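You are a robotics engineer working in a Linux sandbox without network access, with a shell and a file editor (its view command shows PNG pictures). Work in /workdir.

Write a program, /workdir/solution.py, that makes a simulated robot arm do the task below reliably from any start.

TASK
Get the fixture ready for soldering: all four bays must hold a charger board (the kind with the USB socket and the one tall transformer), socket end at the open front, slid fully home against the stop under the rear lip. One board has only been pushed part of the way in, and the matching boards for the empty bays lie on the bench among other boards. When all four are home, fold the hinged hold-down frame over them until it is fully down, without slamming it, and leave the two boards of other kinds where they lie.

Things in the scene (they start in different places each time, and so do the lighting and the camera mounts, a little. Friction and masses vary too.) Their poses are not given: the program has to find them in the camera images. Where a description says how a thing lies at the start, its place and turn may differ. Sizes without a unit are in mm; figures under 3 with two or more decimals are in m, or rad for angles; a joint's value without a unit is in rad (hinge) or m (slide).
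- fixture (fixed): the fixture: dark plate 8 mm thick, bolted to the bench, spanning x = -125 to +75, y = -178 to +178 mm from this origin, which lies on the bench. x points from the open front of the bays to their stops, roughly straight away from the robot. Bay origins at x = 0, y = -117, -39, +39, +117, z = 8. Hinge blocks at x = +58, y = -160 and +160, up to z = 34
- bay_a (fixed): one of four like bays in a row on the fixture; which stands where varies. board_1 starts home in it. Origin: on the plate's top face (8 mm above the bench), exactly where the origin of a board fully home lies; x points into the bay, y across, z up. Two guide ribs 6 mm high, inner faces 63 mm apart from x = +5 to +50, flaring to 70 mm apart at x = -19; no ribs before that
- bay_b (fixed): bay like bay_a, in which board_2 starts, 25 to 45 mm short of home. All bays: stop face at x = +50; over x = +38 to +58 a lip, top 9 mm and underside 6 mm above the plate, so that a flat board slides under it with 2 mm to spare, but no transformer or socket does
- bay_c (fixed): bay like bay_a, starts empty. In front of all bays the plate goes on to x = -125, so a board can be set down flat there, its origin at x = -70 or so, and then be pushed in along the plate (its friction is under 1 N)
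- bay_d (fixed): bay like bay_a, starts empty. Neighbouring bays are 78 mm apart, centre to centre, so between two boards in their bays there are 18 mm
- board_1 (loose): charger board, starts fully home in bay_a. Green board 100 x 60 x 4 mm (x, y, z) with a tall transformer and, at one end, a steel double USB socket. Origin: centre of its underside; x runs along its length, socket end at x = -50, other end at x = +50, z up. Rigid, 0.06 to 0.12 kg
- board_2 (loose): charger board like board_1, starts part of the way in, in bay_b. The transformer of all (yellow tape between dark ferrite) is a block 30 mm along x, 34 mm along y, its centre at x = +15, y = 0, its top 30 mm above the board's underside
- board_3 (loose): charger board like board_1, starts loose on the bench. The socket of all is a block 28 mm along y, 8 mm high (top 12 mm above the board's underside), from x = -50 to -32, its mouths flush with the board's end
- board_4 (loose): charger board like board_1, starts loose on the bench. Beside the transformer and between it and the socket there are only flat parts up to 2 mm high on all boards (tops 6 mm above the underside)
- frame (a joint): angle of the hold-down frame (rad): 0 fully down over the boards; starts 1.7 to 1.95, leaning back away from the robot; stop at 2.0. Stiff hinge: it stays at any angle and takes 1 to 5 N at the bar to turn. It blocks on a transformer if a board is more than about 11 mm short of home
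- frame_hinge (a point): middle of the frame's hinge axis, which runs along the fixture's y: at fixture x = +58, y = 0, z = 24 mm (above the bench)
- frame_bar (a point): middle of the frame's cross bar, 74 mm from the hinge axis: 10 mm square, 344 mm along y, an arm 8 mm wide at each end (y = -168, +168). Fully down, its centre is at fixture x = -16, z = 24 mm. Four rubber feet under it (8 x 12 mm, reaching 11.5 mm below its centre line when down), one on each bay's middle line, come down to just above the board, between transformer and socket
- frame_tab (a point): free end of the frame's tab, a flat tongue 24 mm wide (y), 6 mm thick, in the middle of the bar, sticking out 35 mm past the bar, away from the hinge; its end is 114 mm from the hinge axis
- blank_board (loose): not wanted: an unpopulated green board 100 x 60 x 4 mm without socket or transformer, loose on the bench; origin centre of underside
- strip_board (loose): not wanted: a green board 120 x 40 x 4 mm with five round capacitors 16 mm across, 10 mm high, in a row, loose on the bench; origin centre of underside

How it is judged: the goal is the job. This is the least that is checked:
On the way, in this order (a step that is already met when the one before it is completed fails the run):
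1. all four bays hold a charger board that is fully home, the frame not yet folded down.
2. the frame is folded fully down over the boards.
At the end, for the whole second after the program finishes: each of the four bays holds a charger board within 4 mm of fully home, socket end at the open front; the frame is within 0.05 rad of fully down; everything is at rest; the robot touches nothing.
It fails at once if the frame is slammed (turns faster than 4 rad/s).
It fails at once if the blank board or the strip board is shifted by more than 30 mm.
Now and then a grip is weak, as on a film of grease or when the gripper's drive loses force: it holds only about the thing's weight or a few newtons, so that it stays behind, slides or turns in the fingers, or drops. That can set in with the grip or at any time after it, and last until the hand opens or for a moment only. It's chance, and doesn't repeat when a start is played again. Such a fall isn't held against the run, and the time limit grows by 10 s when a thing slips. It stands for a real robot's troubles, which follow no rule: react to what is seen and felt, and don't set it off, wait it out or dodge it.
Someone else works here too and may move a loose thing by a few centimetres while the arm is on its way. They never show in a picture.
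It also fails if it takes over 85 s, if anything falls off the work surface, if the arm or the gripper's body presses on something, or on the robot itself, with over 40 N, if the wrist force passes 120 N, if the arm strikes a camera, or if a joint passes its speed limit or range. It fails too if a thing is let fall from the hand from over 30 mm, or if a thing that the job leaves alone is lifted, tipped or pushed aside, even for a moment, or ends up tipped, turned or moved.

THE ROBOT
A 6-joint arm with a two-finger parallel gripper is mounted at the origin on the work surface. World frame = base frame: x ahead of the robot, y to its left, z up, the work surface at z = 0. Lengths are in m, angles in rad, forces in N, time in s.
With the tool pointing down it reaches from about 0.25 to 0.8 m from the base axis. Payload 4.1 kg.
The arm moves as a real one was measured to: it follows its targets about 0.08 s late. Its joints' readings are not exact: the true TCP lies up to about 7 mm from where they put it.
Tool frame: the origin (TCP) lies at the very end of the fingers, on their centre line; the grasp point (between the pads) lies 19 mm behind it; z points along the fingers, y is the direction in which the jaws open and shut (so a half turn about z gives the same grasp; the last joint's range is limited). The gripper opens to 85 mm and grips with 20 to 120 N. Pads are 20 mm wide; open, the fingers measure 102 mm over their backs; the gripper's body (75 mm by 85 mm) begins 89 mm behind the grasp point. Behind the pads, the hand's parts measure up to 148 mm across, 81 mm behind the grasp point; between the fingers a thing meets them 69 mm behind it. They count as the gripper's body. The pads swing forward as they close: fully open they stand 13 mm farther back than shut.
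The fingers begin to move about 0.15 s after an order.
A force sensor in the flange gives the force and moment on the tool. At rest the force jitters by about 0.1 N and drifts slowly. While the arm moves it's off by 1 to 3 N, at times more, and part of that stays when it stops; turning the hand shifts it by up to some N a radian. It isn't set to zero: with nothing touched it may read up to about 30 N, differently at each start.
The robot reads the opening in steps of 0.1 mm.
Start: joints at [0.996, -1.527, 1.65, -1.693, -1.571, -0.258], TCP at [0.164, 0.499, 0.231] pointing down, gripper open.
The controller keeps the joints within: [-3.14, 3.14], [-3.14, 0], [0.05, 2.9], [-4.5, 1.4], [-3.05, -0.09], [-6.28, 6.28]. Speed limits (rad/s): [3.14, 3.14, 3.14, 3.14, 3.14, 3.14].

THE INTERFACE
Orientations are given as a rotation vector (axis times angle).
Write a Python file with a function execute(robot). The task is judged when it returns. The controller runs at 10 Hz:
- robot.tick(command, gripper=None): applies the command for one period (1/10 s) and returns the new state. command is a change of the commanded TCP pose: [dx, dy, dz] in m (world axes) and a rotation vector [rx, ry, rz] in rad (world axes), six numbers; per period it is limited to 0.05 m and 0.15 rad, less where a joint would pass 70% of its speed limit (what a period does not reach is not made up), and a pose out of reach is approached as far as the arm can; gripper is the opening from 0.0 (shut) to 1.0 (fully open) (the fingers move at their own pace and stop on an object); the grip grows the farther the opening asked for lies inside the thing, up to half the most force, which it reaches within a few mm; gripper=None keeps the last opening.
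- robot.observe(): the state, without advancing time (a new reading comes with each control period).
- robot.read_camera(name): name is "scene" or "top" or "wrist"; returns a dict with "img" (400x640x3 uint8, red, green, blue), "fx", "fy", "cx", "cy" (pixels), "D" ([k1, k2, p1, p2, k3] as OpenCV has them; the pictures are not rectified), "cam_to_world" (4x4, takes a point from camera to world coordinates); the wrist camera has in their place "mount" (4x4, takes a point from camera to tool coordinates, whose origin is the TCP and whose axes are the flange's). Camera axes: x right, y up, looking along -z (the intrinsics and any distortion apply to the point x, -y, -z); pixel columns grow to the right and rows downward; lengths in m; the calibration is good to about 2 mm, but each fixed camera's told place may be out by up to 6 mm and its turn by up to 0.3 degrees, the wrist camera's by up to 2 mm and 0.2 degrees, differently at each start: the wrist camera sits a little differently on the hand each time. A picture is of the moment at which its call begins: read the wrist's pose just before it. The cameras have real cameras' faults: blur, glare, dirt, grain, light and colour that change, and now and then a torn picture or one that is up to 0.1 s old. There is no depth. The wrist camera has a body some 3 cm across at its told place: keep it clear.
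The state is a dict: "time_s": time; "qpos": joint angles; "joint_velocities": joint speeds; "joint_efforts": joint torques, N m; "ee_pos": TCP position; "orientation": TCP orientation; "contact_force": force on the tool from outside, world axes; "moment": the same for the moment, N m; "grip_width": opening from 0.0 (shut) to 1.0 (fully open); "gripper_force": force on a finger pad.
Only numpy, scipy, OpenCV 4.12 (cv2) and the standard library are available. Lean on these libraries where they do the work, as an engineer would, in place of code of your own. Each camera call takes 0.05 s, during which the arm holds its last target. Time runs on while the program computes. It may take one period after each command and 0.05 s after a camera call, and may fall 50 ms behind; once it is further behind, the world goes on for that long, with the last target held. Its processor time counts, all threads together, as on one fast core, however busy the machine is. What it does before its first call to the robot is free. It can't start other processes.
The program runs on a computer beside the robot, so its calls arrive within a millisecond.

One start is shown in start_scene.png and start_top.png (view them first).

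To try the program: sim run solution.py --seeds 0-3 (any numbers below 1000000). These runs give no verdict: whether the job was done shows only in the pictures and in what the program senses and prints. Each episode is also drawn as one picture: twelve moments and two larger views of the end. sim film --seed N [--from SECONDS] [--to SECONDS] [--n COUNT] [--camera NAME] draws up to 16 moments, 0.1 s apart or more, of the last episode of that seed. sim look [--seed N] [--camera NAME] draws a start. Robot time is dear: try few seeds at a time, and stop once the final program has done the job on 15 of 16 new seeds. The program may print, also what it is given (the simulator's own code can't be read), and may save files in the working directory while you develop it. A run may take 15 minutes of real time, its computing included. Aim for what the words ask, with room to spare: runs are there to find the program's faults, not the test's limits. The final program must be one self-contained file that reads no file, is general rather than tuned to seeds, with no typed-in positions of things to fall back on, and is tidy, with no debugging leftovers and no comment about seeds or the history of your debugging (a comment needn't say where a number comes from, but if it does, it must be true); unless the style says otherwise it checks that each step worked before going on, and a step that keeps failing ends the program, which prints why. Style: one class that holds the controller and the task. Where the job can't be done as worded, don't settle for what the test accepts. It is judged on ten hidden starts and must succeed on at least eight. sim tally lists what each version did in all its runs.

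View /workdir/start_scene.png

View /workdir/start_top.png

```bash
cd /workdir; ls -la; sim --help; sim run --help; sim look --help; sim film --help; nproc; python3 -V; python3 -c "import cv2,scipy,numpy;print(cv2.__version__,scipy.__version__,numpy.__version__)"; python3 -c "import matplotlib"
```

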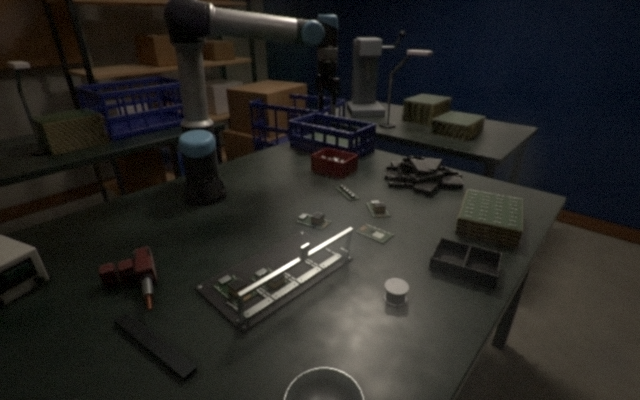

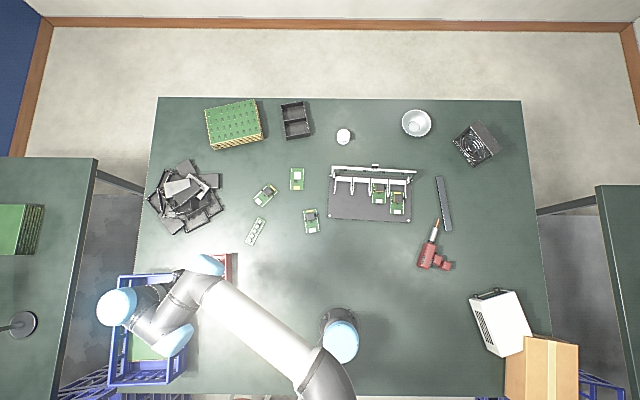

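```text
total 736
drwxr-xr-x  3 agent agent   4096 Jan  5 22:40 .
drwxr-xr-x 23 root  root    4096 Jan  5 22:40 ..
drwxr-xr-x  2 agent agent   4096 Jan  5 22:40 pics
-rw-r--r--  1 agent agent 387196 Jan  1  1970 start_scene.png
-rw-r--r--  1 agent agent 349448 Jan  1  1970 start_top.png
usage: sim [-h] {run,look,film,tally} ...

positional arguments:
  {run,look,film,tally}

options:
  -h, --help            show this help message and exit
usage: sim run [-h] [--seeds SEEDS] [--film] program

positional arguments:
  program

options:
  -h, --help     show this help message and exit
  --seeds SEEDS
  --film
usage: sim look [-h] [--seed SEED] [--camera CAMERA]

options:
  -h, --help       show this help message and exit
  --seed SEED
  --camera CAMERA
usage: sim film [-h] [--seed SEED] [--from START] [--to STOP] [--n N]
                [--camera CAMERA]

options:
  -h, --help       show this help message and exit
  --seed SEED
  --from START
  --to STOP
  --n N
  --camera CAMERA
4
Python 3.13.15
4.12.0 1.16.1 2.3.5
Traceback (most recent call last):
  File "<string>", line 1, in <module>
    import matplotlib
ModuleNotFoundError: No module named 'matplotlib'
```

```bash
cd /workdir; ls -la . pics; sim tally; for s in 1 2 3 4 5 6; do sim look --seed $s --camera top; done; sim look --seed 1 --camera wrist
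```

```text
.:
total 736
drwxr-xr-x  3 agent agent   4096 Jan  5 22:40 .
drwxr-xr-x 23 root  root    4096 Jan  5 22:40 ..
drwxr-xr-x  2 agent agent   4096 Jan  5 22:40 pics
-rw-r--r--  1 agent agent 387196 Jan  1  1970 start_scene.png
-rw-r--r--  1 agent agent 349448 Jan  1  1970 start_top.png

pics:
total 8
drwxr-xr-x 2 agent agent 4096 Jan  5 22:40 .
drwxr-xr-x 3 agent agent 4096 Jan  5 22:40 ..
no runs yet
picture: /workdir/pics/look_1.png
picture: /workdir/pics/look_2.png
picture: /workdir/pics/look_3.png
picture: /workdir/pics/look_4.png
picture: /workdir/pics/look_5.png
picture: /workdir/pics/look_6.png
picture: /workdir/pics/look_7.png
```

```bash
cd /workdir; python3 -c "
import cv2,numpy as np
im=[cv2.imread(f'pics/look_{i}.png') for i in range(1,8)]
print([i.shape for i in im])
cv2.imwrite('/tmp/m.png',np.vstack([np.hstack(im[0:2]),np.hstack(im[2:4]),np.hstack(im[4:6])]))"
```

View /tmp/m.png

View /workdir/pics/look_7.png

```text
[(400, 640, 3), (400, 640, 3), (400, 640, 3), (400, 640, 3), (400, 640, 3), (400, 640, 3), (400, 640, 3)]
```

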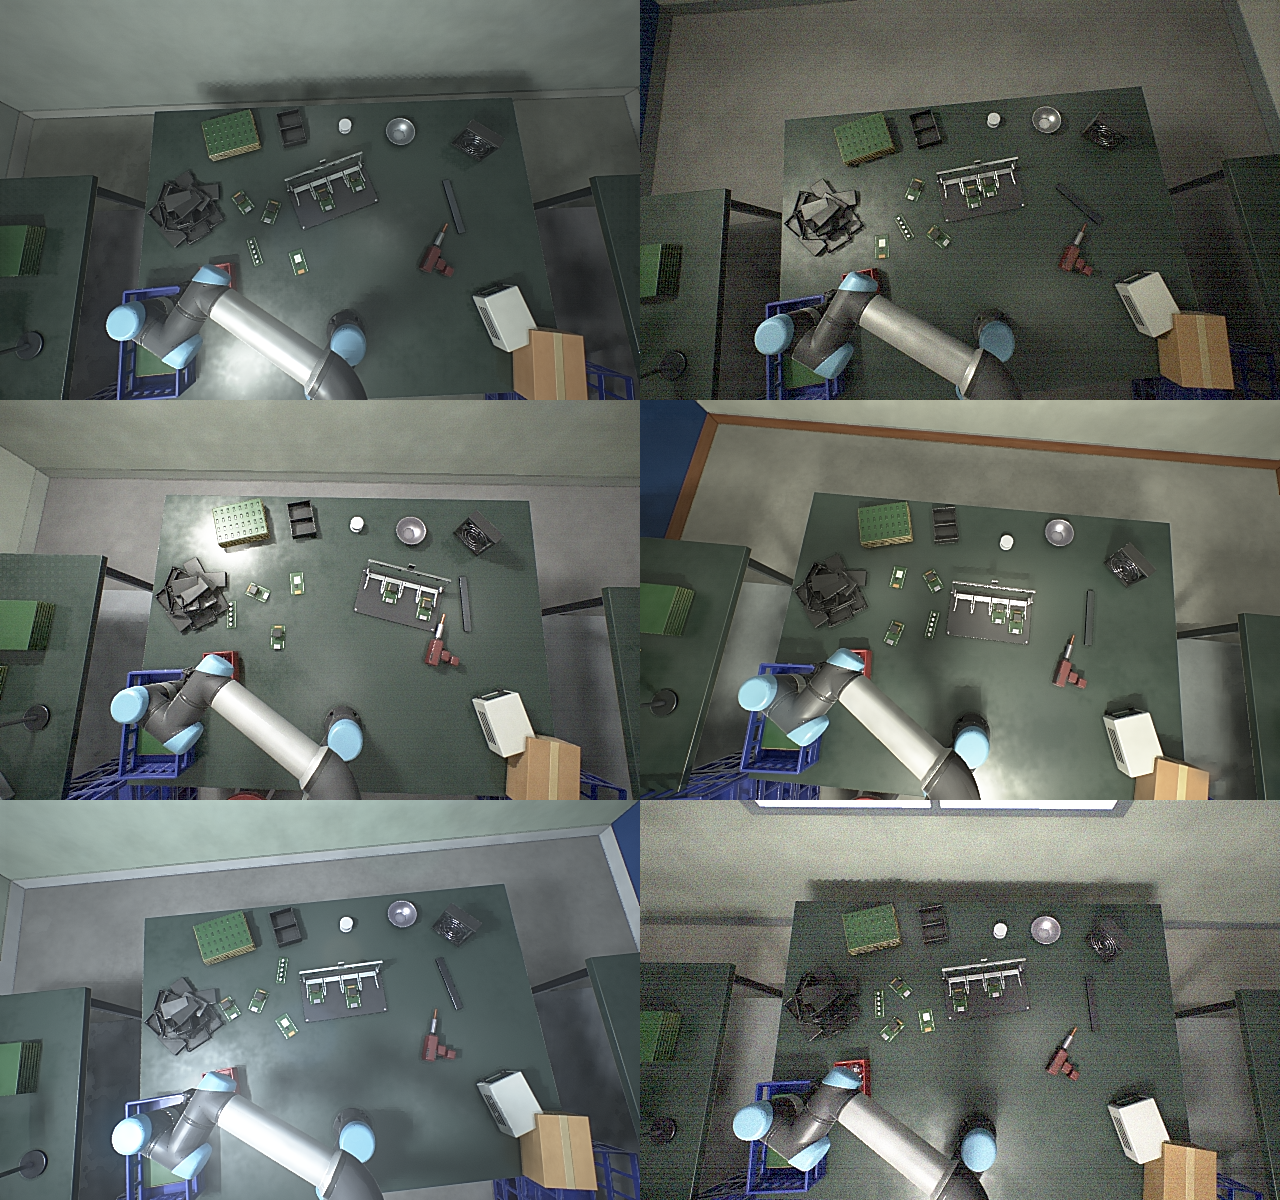

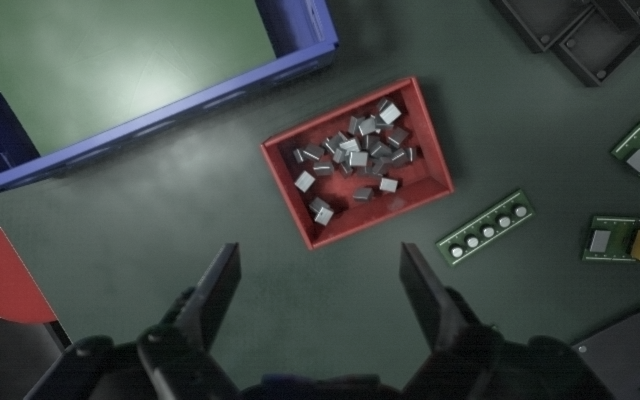

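```bash
cd /workdir; mkdir -p dev data; cat > dev/p0.py <<'E'
import numpy as np
np.set_printoptions(precision=4,suppress=True)
def execute(robot):
    print(robot.observe())
    for n in ("scene","top","wrist"):
        c=robot.read_camera(n); print(n,{k:v for k,v in c.items() if k!='img'})
    print(robot.observe()['time_s'])
    import os; print(os.getcwd())
E
sim run dev/p0.py --seeds 1
```

```text
seed 1: ran (1.45 s)
  peaks (forces smoothed over 0.04 s; joint_speed as a share of its limit): {'wrist_N': 0.02, 'joint_speed': 0.0}
  printed:
    {'time_s': 0.0, 'qpos': array([ 0.9959, -1.5271,  1.6496, -1.6932, -1.5708, -0.2581]), 'joint_velocities': array([-0.0005,  0.0004, -0.0022, -0.0001,  0.0033,  0.0022]), 'joint_efforts': array([  0.0266, -24.921 , -22.9152,  -2.5219,   0.0237,   0.0243]), 'ee_pos': array([0.1635, 0.4989, 0.2312]), 'orientation': array([ 2.544 ,  1.8432, -0.0002]), 'contact_force': array([ 1.3805, -9.7948, -4.3142]), 'moment': array([-0.1048,  0.0374, -0.1087]), 'gripper_force': 0.0, 'grip_width': 1.0004215456674472}
    scene {'fx': 358.1666666666667, 'fy': 358.00000000000006, 'cx': 320.3333333333333, 'cy': 199.83333333333334, 'D': array([-0.028 ,  0.0185,  0.    ,  0.    ,  0.    ]), 'cam_to_world': array([[ 0.7749, -0.2948,  0.5591,  1.0689],
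           [ 0.632 ,  0.3495, -0.6917, -0.6369],
           [ 0.0085,  0.8894,  0.4571,  0.5587],
           [ 0.    ,  0.    ,  0.    ,  1.    ]])}
    top {'fx': 290.09999999999997, 'fy': 290.09999999999997, 'cx': 326.8833333333333, 'cy': 200.46666666666667, 'D': array([0., 0., 0., 0., 0.]), 'cam_to_world': array([[-0.0403,  0.9762, -0.2133,  0.2601],
           [-0.9991, -0.0414, -0.0007,  0.0582],
           [-0.0096,  0.2131,  0.977 ,  1.243 ],
           [ 0.    ,  0.    ,  0.    ,  1.    ]])}
    wrist {'fx': 359.67777777777775, 'fy': 360.9666666666667, 'cx': 319.5, 'cy': 199.5, 'D': array([-0.0603,  0.06  ,  0.    ,  0.    ,  0.    ]), 'mount': array([[ 0.0008,  0.9625,  0.2714,  0.0819],
           [ 1.    , -0.0008, -0.0002, -0.0013],
           [-0.    ,  0.2714, -0.9625, -0.1894],
           [ 0.    ,  0.    ,  0.    ,  1.    ]])}
    0.15
    /workdir
1 run
```

```bash
cd /workdir; cat > dev/p1.py <<'E'
import numpy as np, pickle, glob
from scipy.spatial.transform import Rotation as Ro
def down(y): return Ro.from_euler('z',y)*Ro.from_euler('x',np.pi)
def execute(robot):
    s=robot.observe(); P=[s['ee_pos'].copy(),Ro.from_rotvec(s['orientation'])]; out=[]
    def snap(n):
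        s=robot.observe(); c=robot.read_camera(n); out.append((n,s,c))
    def go(p,y,g=None):
        d=np.array(p)-P[0]; r=(down(y)*P[1].inv()).as_rotvec()
        n=int(max(np.linalg.norm(d)/0.028,np.linalg.norm(r)/0.09,3))+1
        u=np.linspace(0,1,n+1); u=u*u*(3-2*u)
        for k in np.diff(u): robot.tick(np.r_[d*k,r*k],g)
        P[0]=np.array(p);P[1]=down(y)
        for i in range(4):
            s=robot.tick(np.zeros(6)); print(np.round((s['ee_pos']-P[0])*1e3,1),end=' ')
        print(np.round(s['contact_force'],1),np.round(s['qpos'],2))
    for i in range(4): snap('top')
    snap('scene')
    go([.47,.33,.25],0); snap('wrist')
    go([.50,.33,.10],0); snap('wrist')
    go([.50,-.03,.22],0); snap('wrist');snap('top')
    go([.56,-.03,.17],np.pi-.01); snap('wrist')
    go([.48,-.03,.09],np.pi-.01,0.1); snap('wrist')
    pickle.dump(out,open('data/a%d.pkl'%len(glob.glob('data/a*.pkl')),'wb'))
E
sim run dev/p1.py --seeds 2; sim run dev/p1.py --seeds 3 | head -3;sim run dev/p1.py --seeds 5 | head -3; python3 -c "
import cv2,numpy as np,pickle
for k in range(3):
  o=pickle.load(open(f'data/a{k}.pkl','rb')); im=[c['img'][...,::-1] for n,s,c in o[5:]]
  cv2.imwrite(f'/tmp/m{k}.png',np.vstack([np.hstack(im[0:2]),np.hstack(im[2:4]),np.hstack(im[4:6])]))"
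```

View /tmp/m0.png

View /tmp/m1.png

```text
seed 2: ran (11.25 s)
  peaks (forces smoothed over 0.04 s; joint_speed as a share of its limit): {'wrist_N': 2.3, 'joint_speed': 0.42}; upsets: ['board_3 was moved 19 mm at 3.4 s']
  printed:
    [-0.1  0.  -0.1] [ 0.1 -0.1 -0. ] [ 0. -0. -0.] [ 0. -0. -0.] [ -3.   -4.8 -15. ] [ 0.38 -1.41  1.47 -1.63 -1.57  0.38]
    [-0.5 -0.2  0.1] [-0.1 -0.1 -0.2] [-0. -0. -0.] [ 0.  0. -0.] [ -3.   -4.9 -14.8] [ 0.36 -1.27  1.69 -1.99 -1.57  0.36]
    [ 0.1  0.1 -0.1] [ 0.  -0.1  0. ] [ 0. -0.  0.] [-0. -0.  0.] [ -2.4  -4.7 -14.5] [-0.33 -1.58  1.73 -1.72 -1.57 -0.33]
    [-0.  0. -0.] [ 0.  0. -0.] [ 0. -0.  0.] [ 0. -0.  0.] [ -2.2  -1.  -14.5] [-0.29 -1.41  1.68 -1.84 -1.57 -3.43]
    [0.1 0.1 0.3] [-0.  0.  0.] [-0. -0.  0.] [0. 0. 0.] [ -1.7  -0.1 -13.7] [-0.34 -1.53  2.03 -2.07 -1.57 -3.48]
seed 2 drawn, picture: /workdir/pics/film_2_2.png
1 run
seed 3: ran (11.25 s)
  peaks (forces smoothed over 0.04 s; joint_speed as a share of its limit): {'wrist_N': 2.3, 'joint_speed': 0.42}; upsets: ['board_3 was moved 25 mm at 1.2 s']
  printed:
seed 5: ran (11.25 s)
  peaks (forces smoothed over 0.04 s; joint_speed as a share of its limit): {'wrist_N': 2.3, 'joint_speed': 0.42}
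  printed:
```

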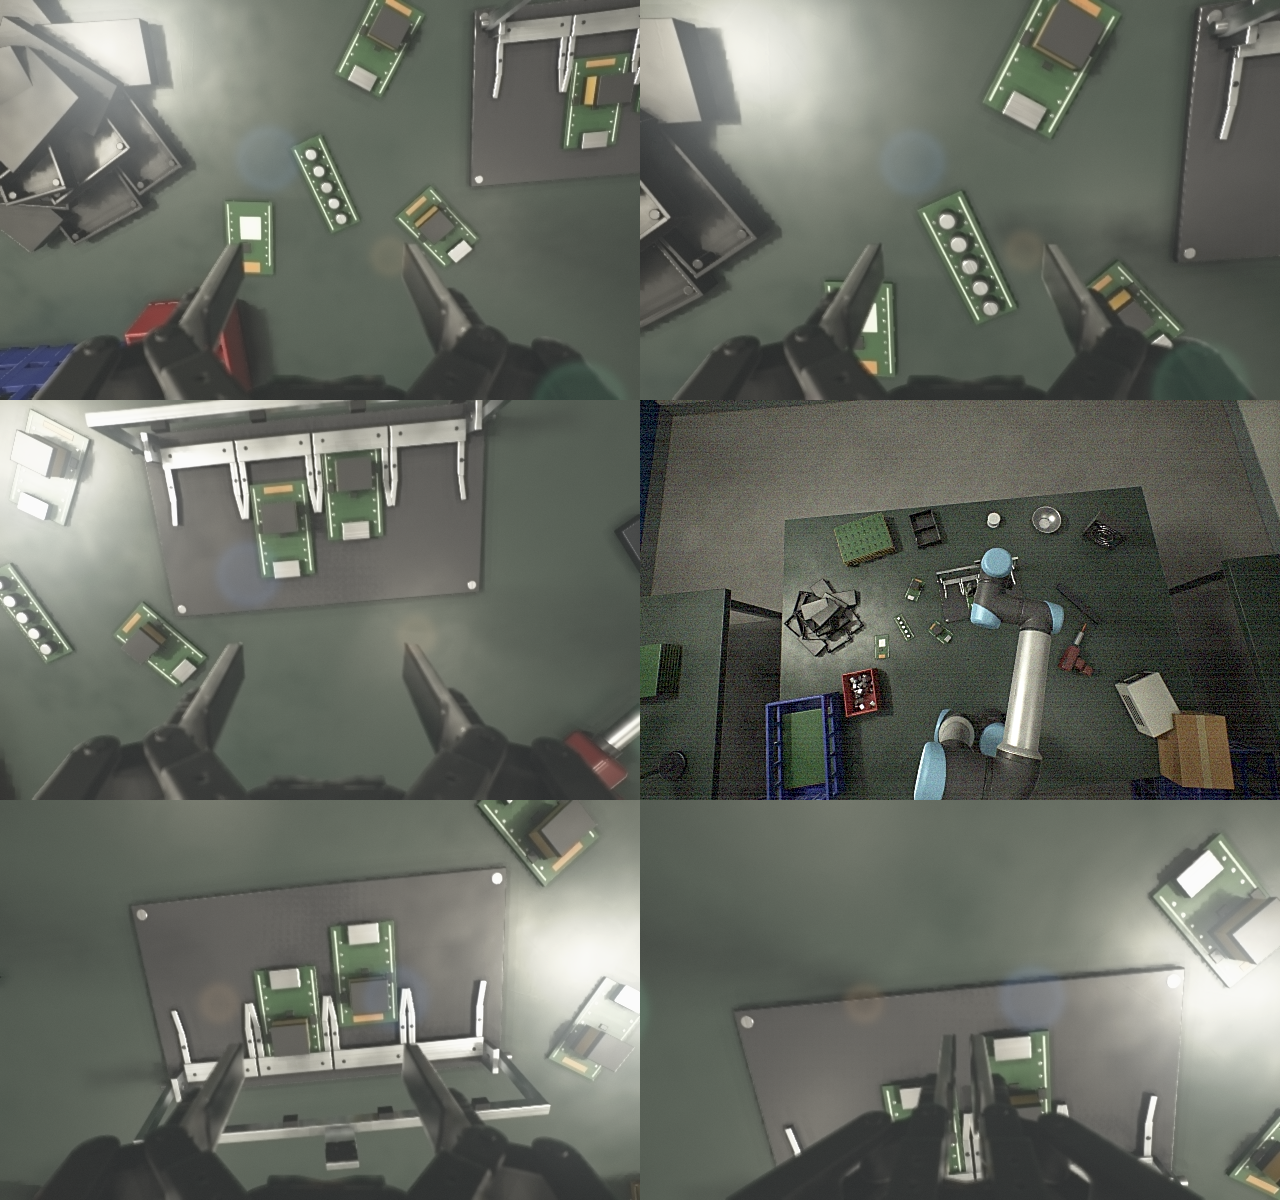

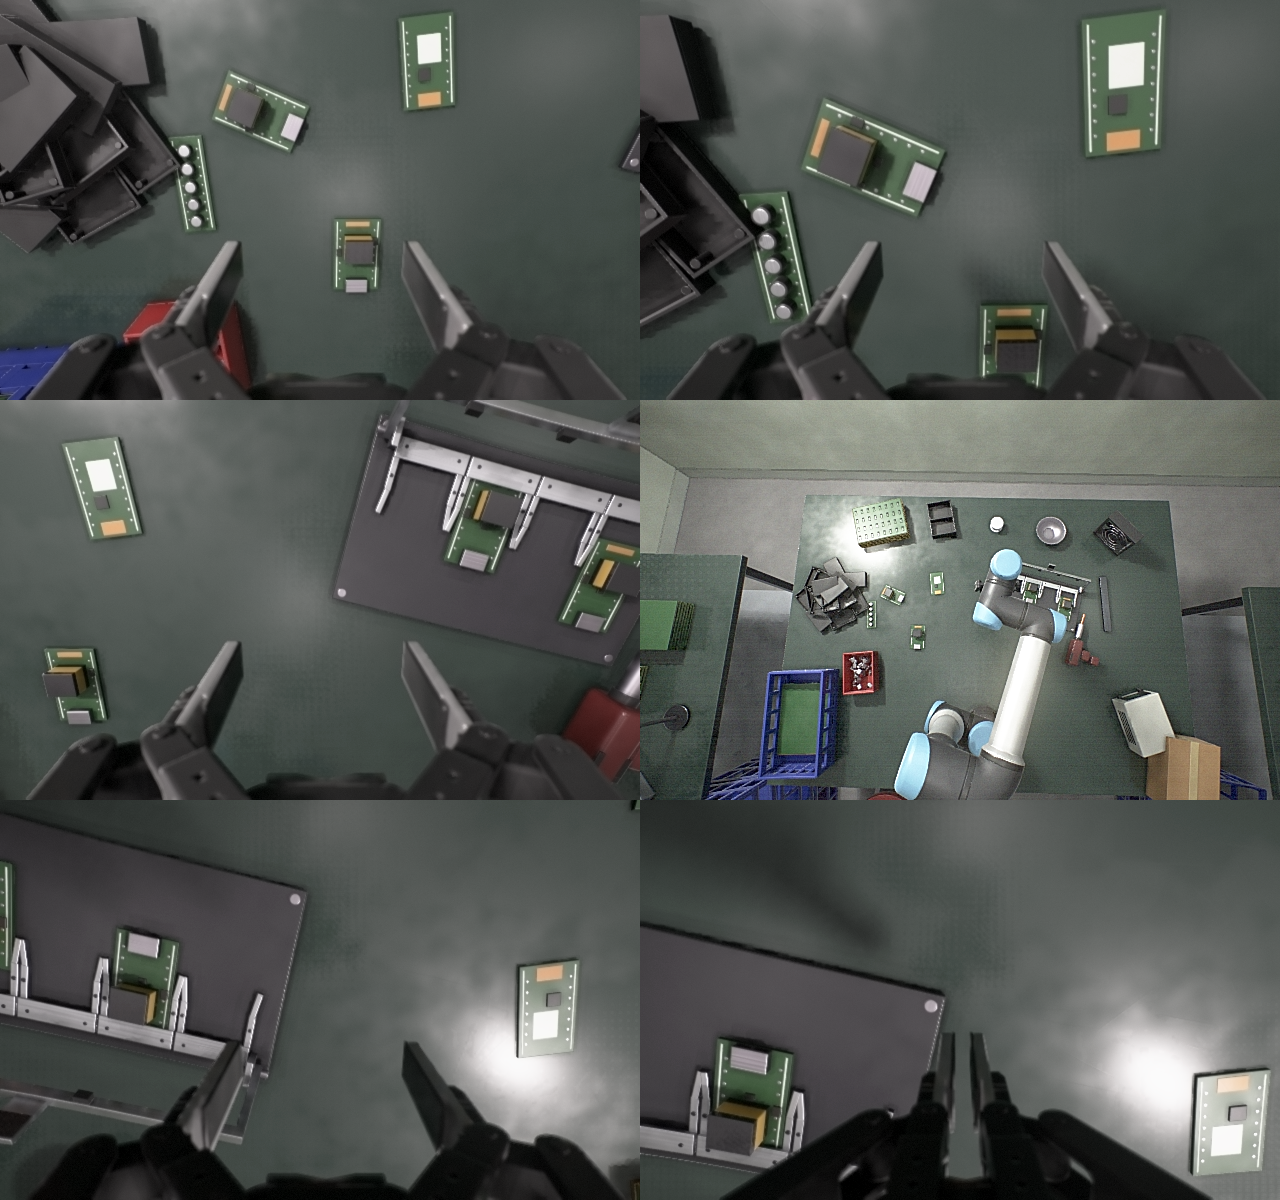

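```bash
cd /workdir; cat > dev/u.py <<'E'
import numpy as np,cv2,pickle
from scipy.spatial.transform import Rotation as Ro
def pose(s,c):
    if 'mount' not in c: return c['cam_to_world']
    T=np.eye(4);T[:3,:3]=Ro.from_rotvec(s['orientation']).as_matrix();T[:3,3]=s['ee_pos'];return T@c['mount']
def proj(s,c,P):
    T=pose(s,c);q=(P-T[:3,3])@T[:3,:3]*[1,-1,-1];x=q[...,:2]/q[...,2:];r=(x*x).sum(-1,keepdims=True)
    return x*(1+c['D'][0]*r+c['D'][1]*r*r)*[c['fx'],c['fy']]+[c['cx'],c['cy']]
def back(s,c,uv,z):
    K=np.array([[c['fx'],0,c['cx']],[0,c['fy'],c['cy']],[0,0,1]]);x=cv2.undistortPoints(np.array([[uv]],float),K,c['D'])[0,0]
    T=pose(s,c);d=T[:3,:3]@[x[0],-x[1],-1];return T[:3,3]+d*(z-T[2,3])/d[2]
def rect(s,c,o,yaw,xr,yr,k,step=10):
    xs=np.arange(xr[0],xr[1],1/k);ys=np.arange(yr[1],yr[0],-1/k);X,Y=np.meshgrid(xs,ys)
    P=np.stack([X,Y,0*X],-1)*1e-3@Ro.from_euler('z',yaw).as_matrix().T+o
    im=cv2.remap(c['img'][...,::-1],proj(s,c,P).astype('f4'),None,cv2.INTER_CUBIC)
    for x in range(xr[0],xr[1],step):
        u=int((x-xr[0])*k);cv2.putText(im,str(x),(u,12),0,.35,(0,255,255))
        for y in range(yr[0],yr[1],step):
            v=int((yr[1]-y)*k);cv2.circle(im,(u,v),1,(0,0,255),-1)
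            if x==xr[0]:cv2.putText(im,str(y),(0,v),0,.35,(0,255,255))
    return im
E
cd dev; python3 -c "
from u import *
o=pickle.load(open('../data/a1.pkl','rb'))
n,s,c=o[6]
ims=[]
for cs in ([(186,98),(161,168),(280,216),(305,146)],[(447,156),(521,153),(526,10),(442,12)]):
  p=np.array([back(s,c,q,.004) for q in cs]);print(p,np.linalg.norm(p-np.roll(p,1,0),axis=1));d=p[0]+p[1]-p[2]-p[3]
  ims.append(rect(s,c,p.mean(0),np.arctan2(d[1],d[0]),(-60,60),(-40,40),6)); print(Ro.from_euler('z',-np.arctan2(d[1],d[0])).apply(pose(s,c)[:3,3]-p.mean(0)))
o=pickle.load(open('../data/a0.pkl','rb'))
for k,cs,z in ((9,[(339,224),(397,221),(394,120),(330,126)],.012),(6,[(277,208),(321,190),(377,310),(338,325)],.004)):
  n,s,c=o[k]
  p=np.array([back(s,c,q,z) for q in cs]);print(p,np.linalg.norm(p-np.roll(p,1,0),axis=1));d=p[0]+p[1]-p[2]-p[3]
  ims.append(rect(s,c,p.mean(0),np.arctan2(d[1],d[0]),(-60,60),(-40,40),6)); print(Ro.from_euler('z',-np.arctan2(d[1],d[0])).apply(pose(s,c)[:3,3]-p.mean(0)))
cv2.imwrite('/tmp/b.png',np.vstack([np.hstack(ims[:2]),np.hstack(ims[2:])]))
ims=[]
for k,cs in ((7,[(172,218),(481,191)]),(9,[(506,69),(131,107)])):
  n,s,c=o[k]
  a,b=[back(s,c,q,.008) for q in cs];print(np.linalg.norm(a-b));y=np.arctan2(*(a-b)[1::-1])-np.pi/2
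  O=(a+b)/2+.125*np.array([np.cos(y),np.sin(y),0]);print(O,y)
  ims.append(rect(s,c,O,y,(-140,100),(-200,200),3,20))
cv2.imwrite('/tmp/f.png',np.hstack(ims))
"
```

View /tmp/b.png

View /tmp/f.png

```text
[[0.58243705 0.4342313  0.004     ]
 [0.52785557 0.45999295 0.004     ]
 [0.48715638 0.36419311 0.004     ]
 [0.54534987 0.34271115 0.004     ]] [0.09874916 0.06035562 0.10408667 0.0620319 ]
[-0.04601199 -0.06917741  0.28543518]
[[0.53771912 0.22881069 0.004     ]
 [0.54040908 0.16876936 0.004     ]
 [0.64426851 0.181121   0.004     ]
 [0.64293192 0.24207197 0.004     ]] [0.10604524 0.06010157 0.10459132 0.06096562]
[-0.00600855 -0.12627138  0.28543518]
[[ 0.60215552 -0.01161269  0.012     ]
 [ 0.59952314  0.04779565  0.012     ]
 [ 0.49851298  0.04011589  0.012     ]
 [ 0.5037104  -0.02068257  0.012     ]] [0.09886205 0.05946664 0.10130168 0.06102021]
[-0.07637145 -0.03808538  0.34744796]
[[0.49412788 0.36648935 0.004     ]
 [0.50951917 0.32996633 0.004     ]
 [0.39754661 0.27884406 0.004     ]
 [0.38183325 0.31405063 0.004     ]] [0.12393508 0.03963361 0.12309079 0.03855402]
[ 0.12737916 -0.04899607  0.28544423]
0.364480206984256
[ 0.58699133 -0.02383661  0.008     ] 0.09141585214688241
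0.35658337144180713
[ 0.59263801 -0.0227895   0.008     ] 0.08716886027572346
```

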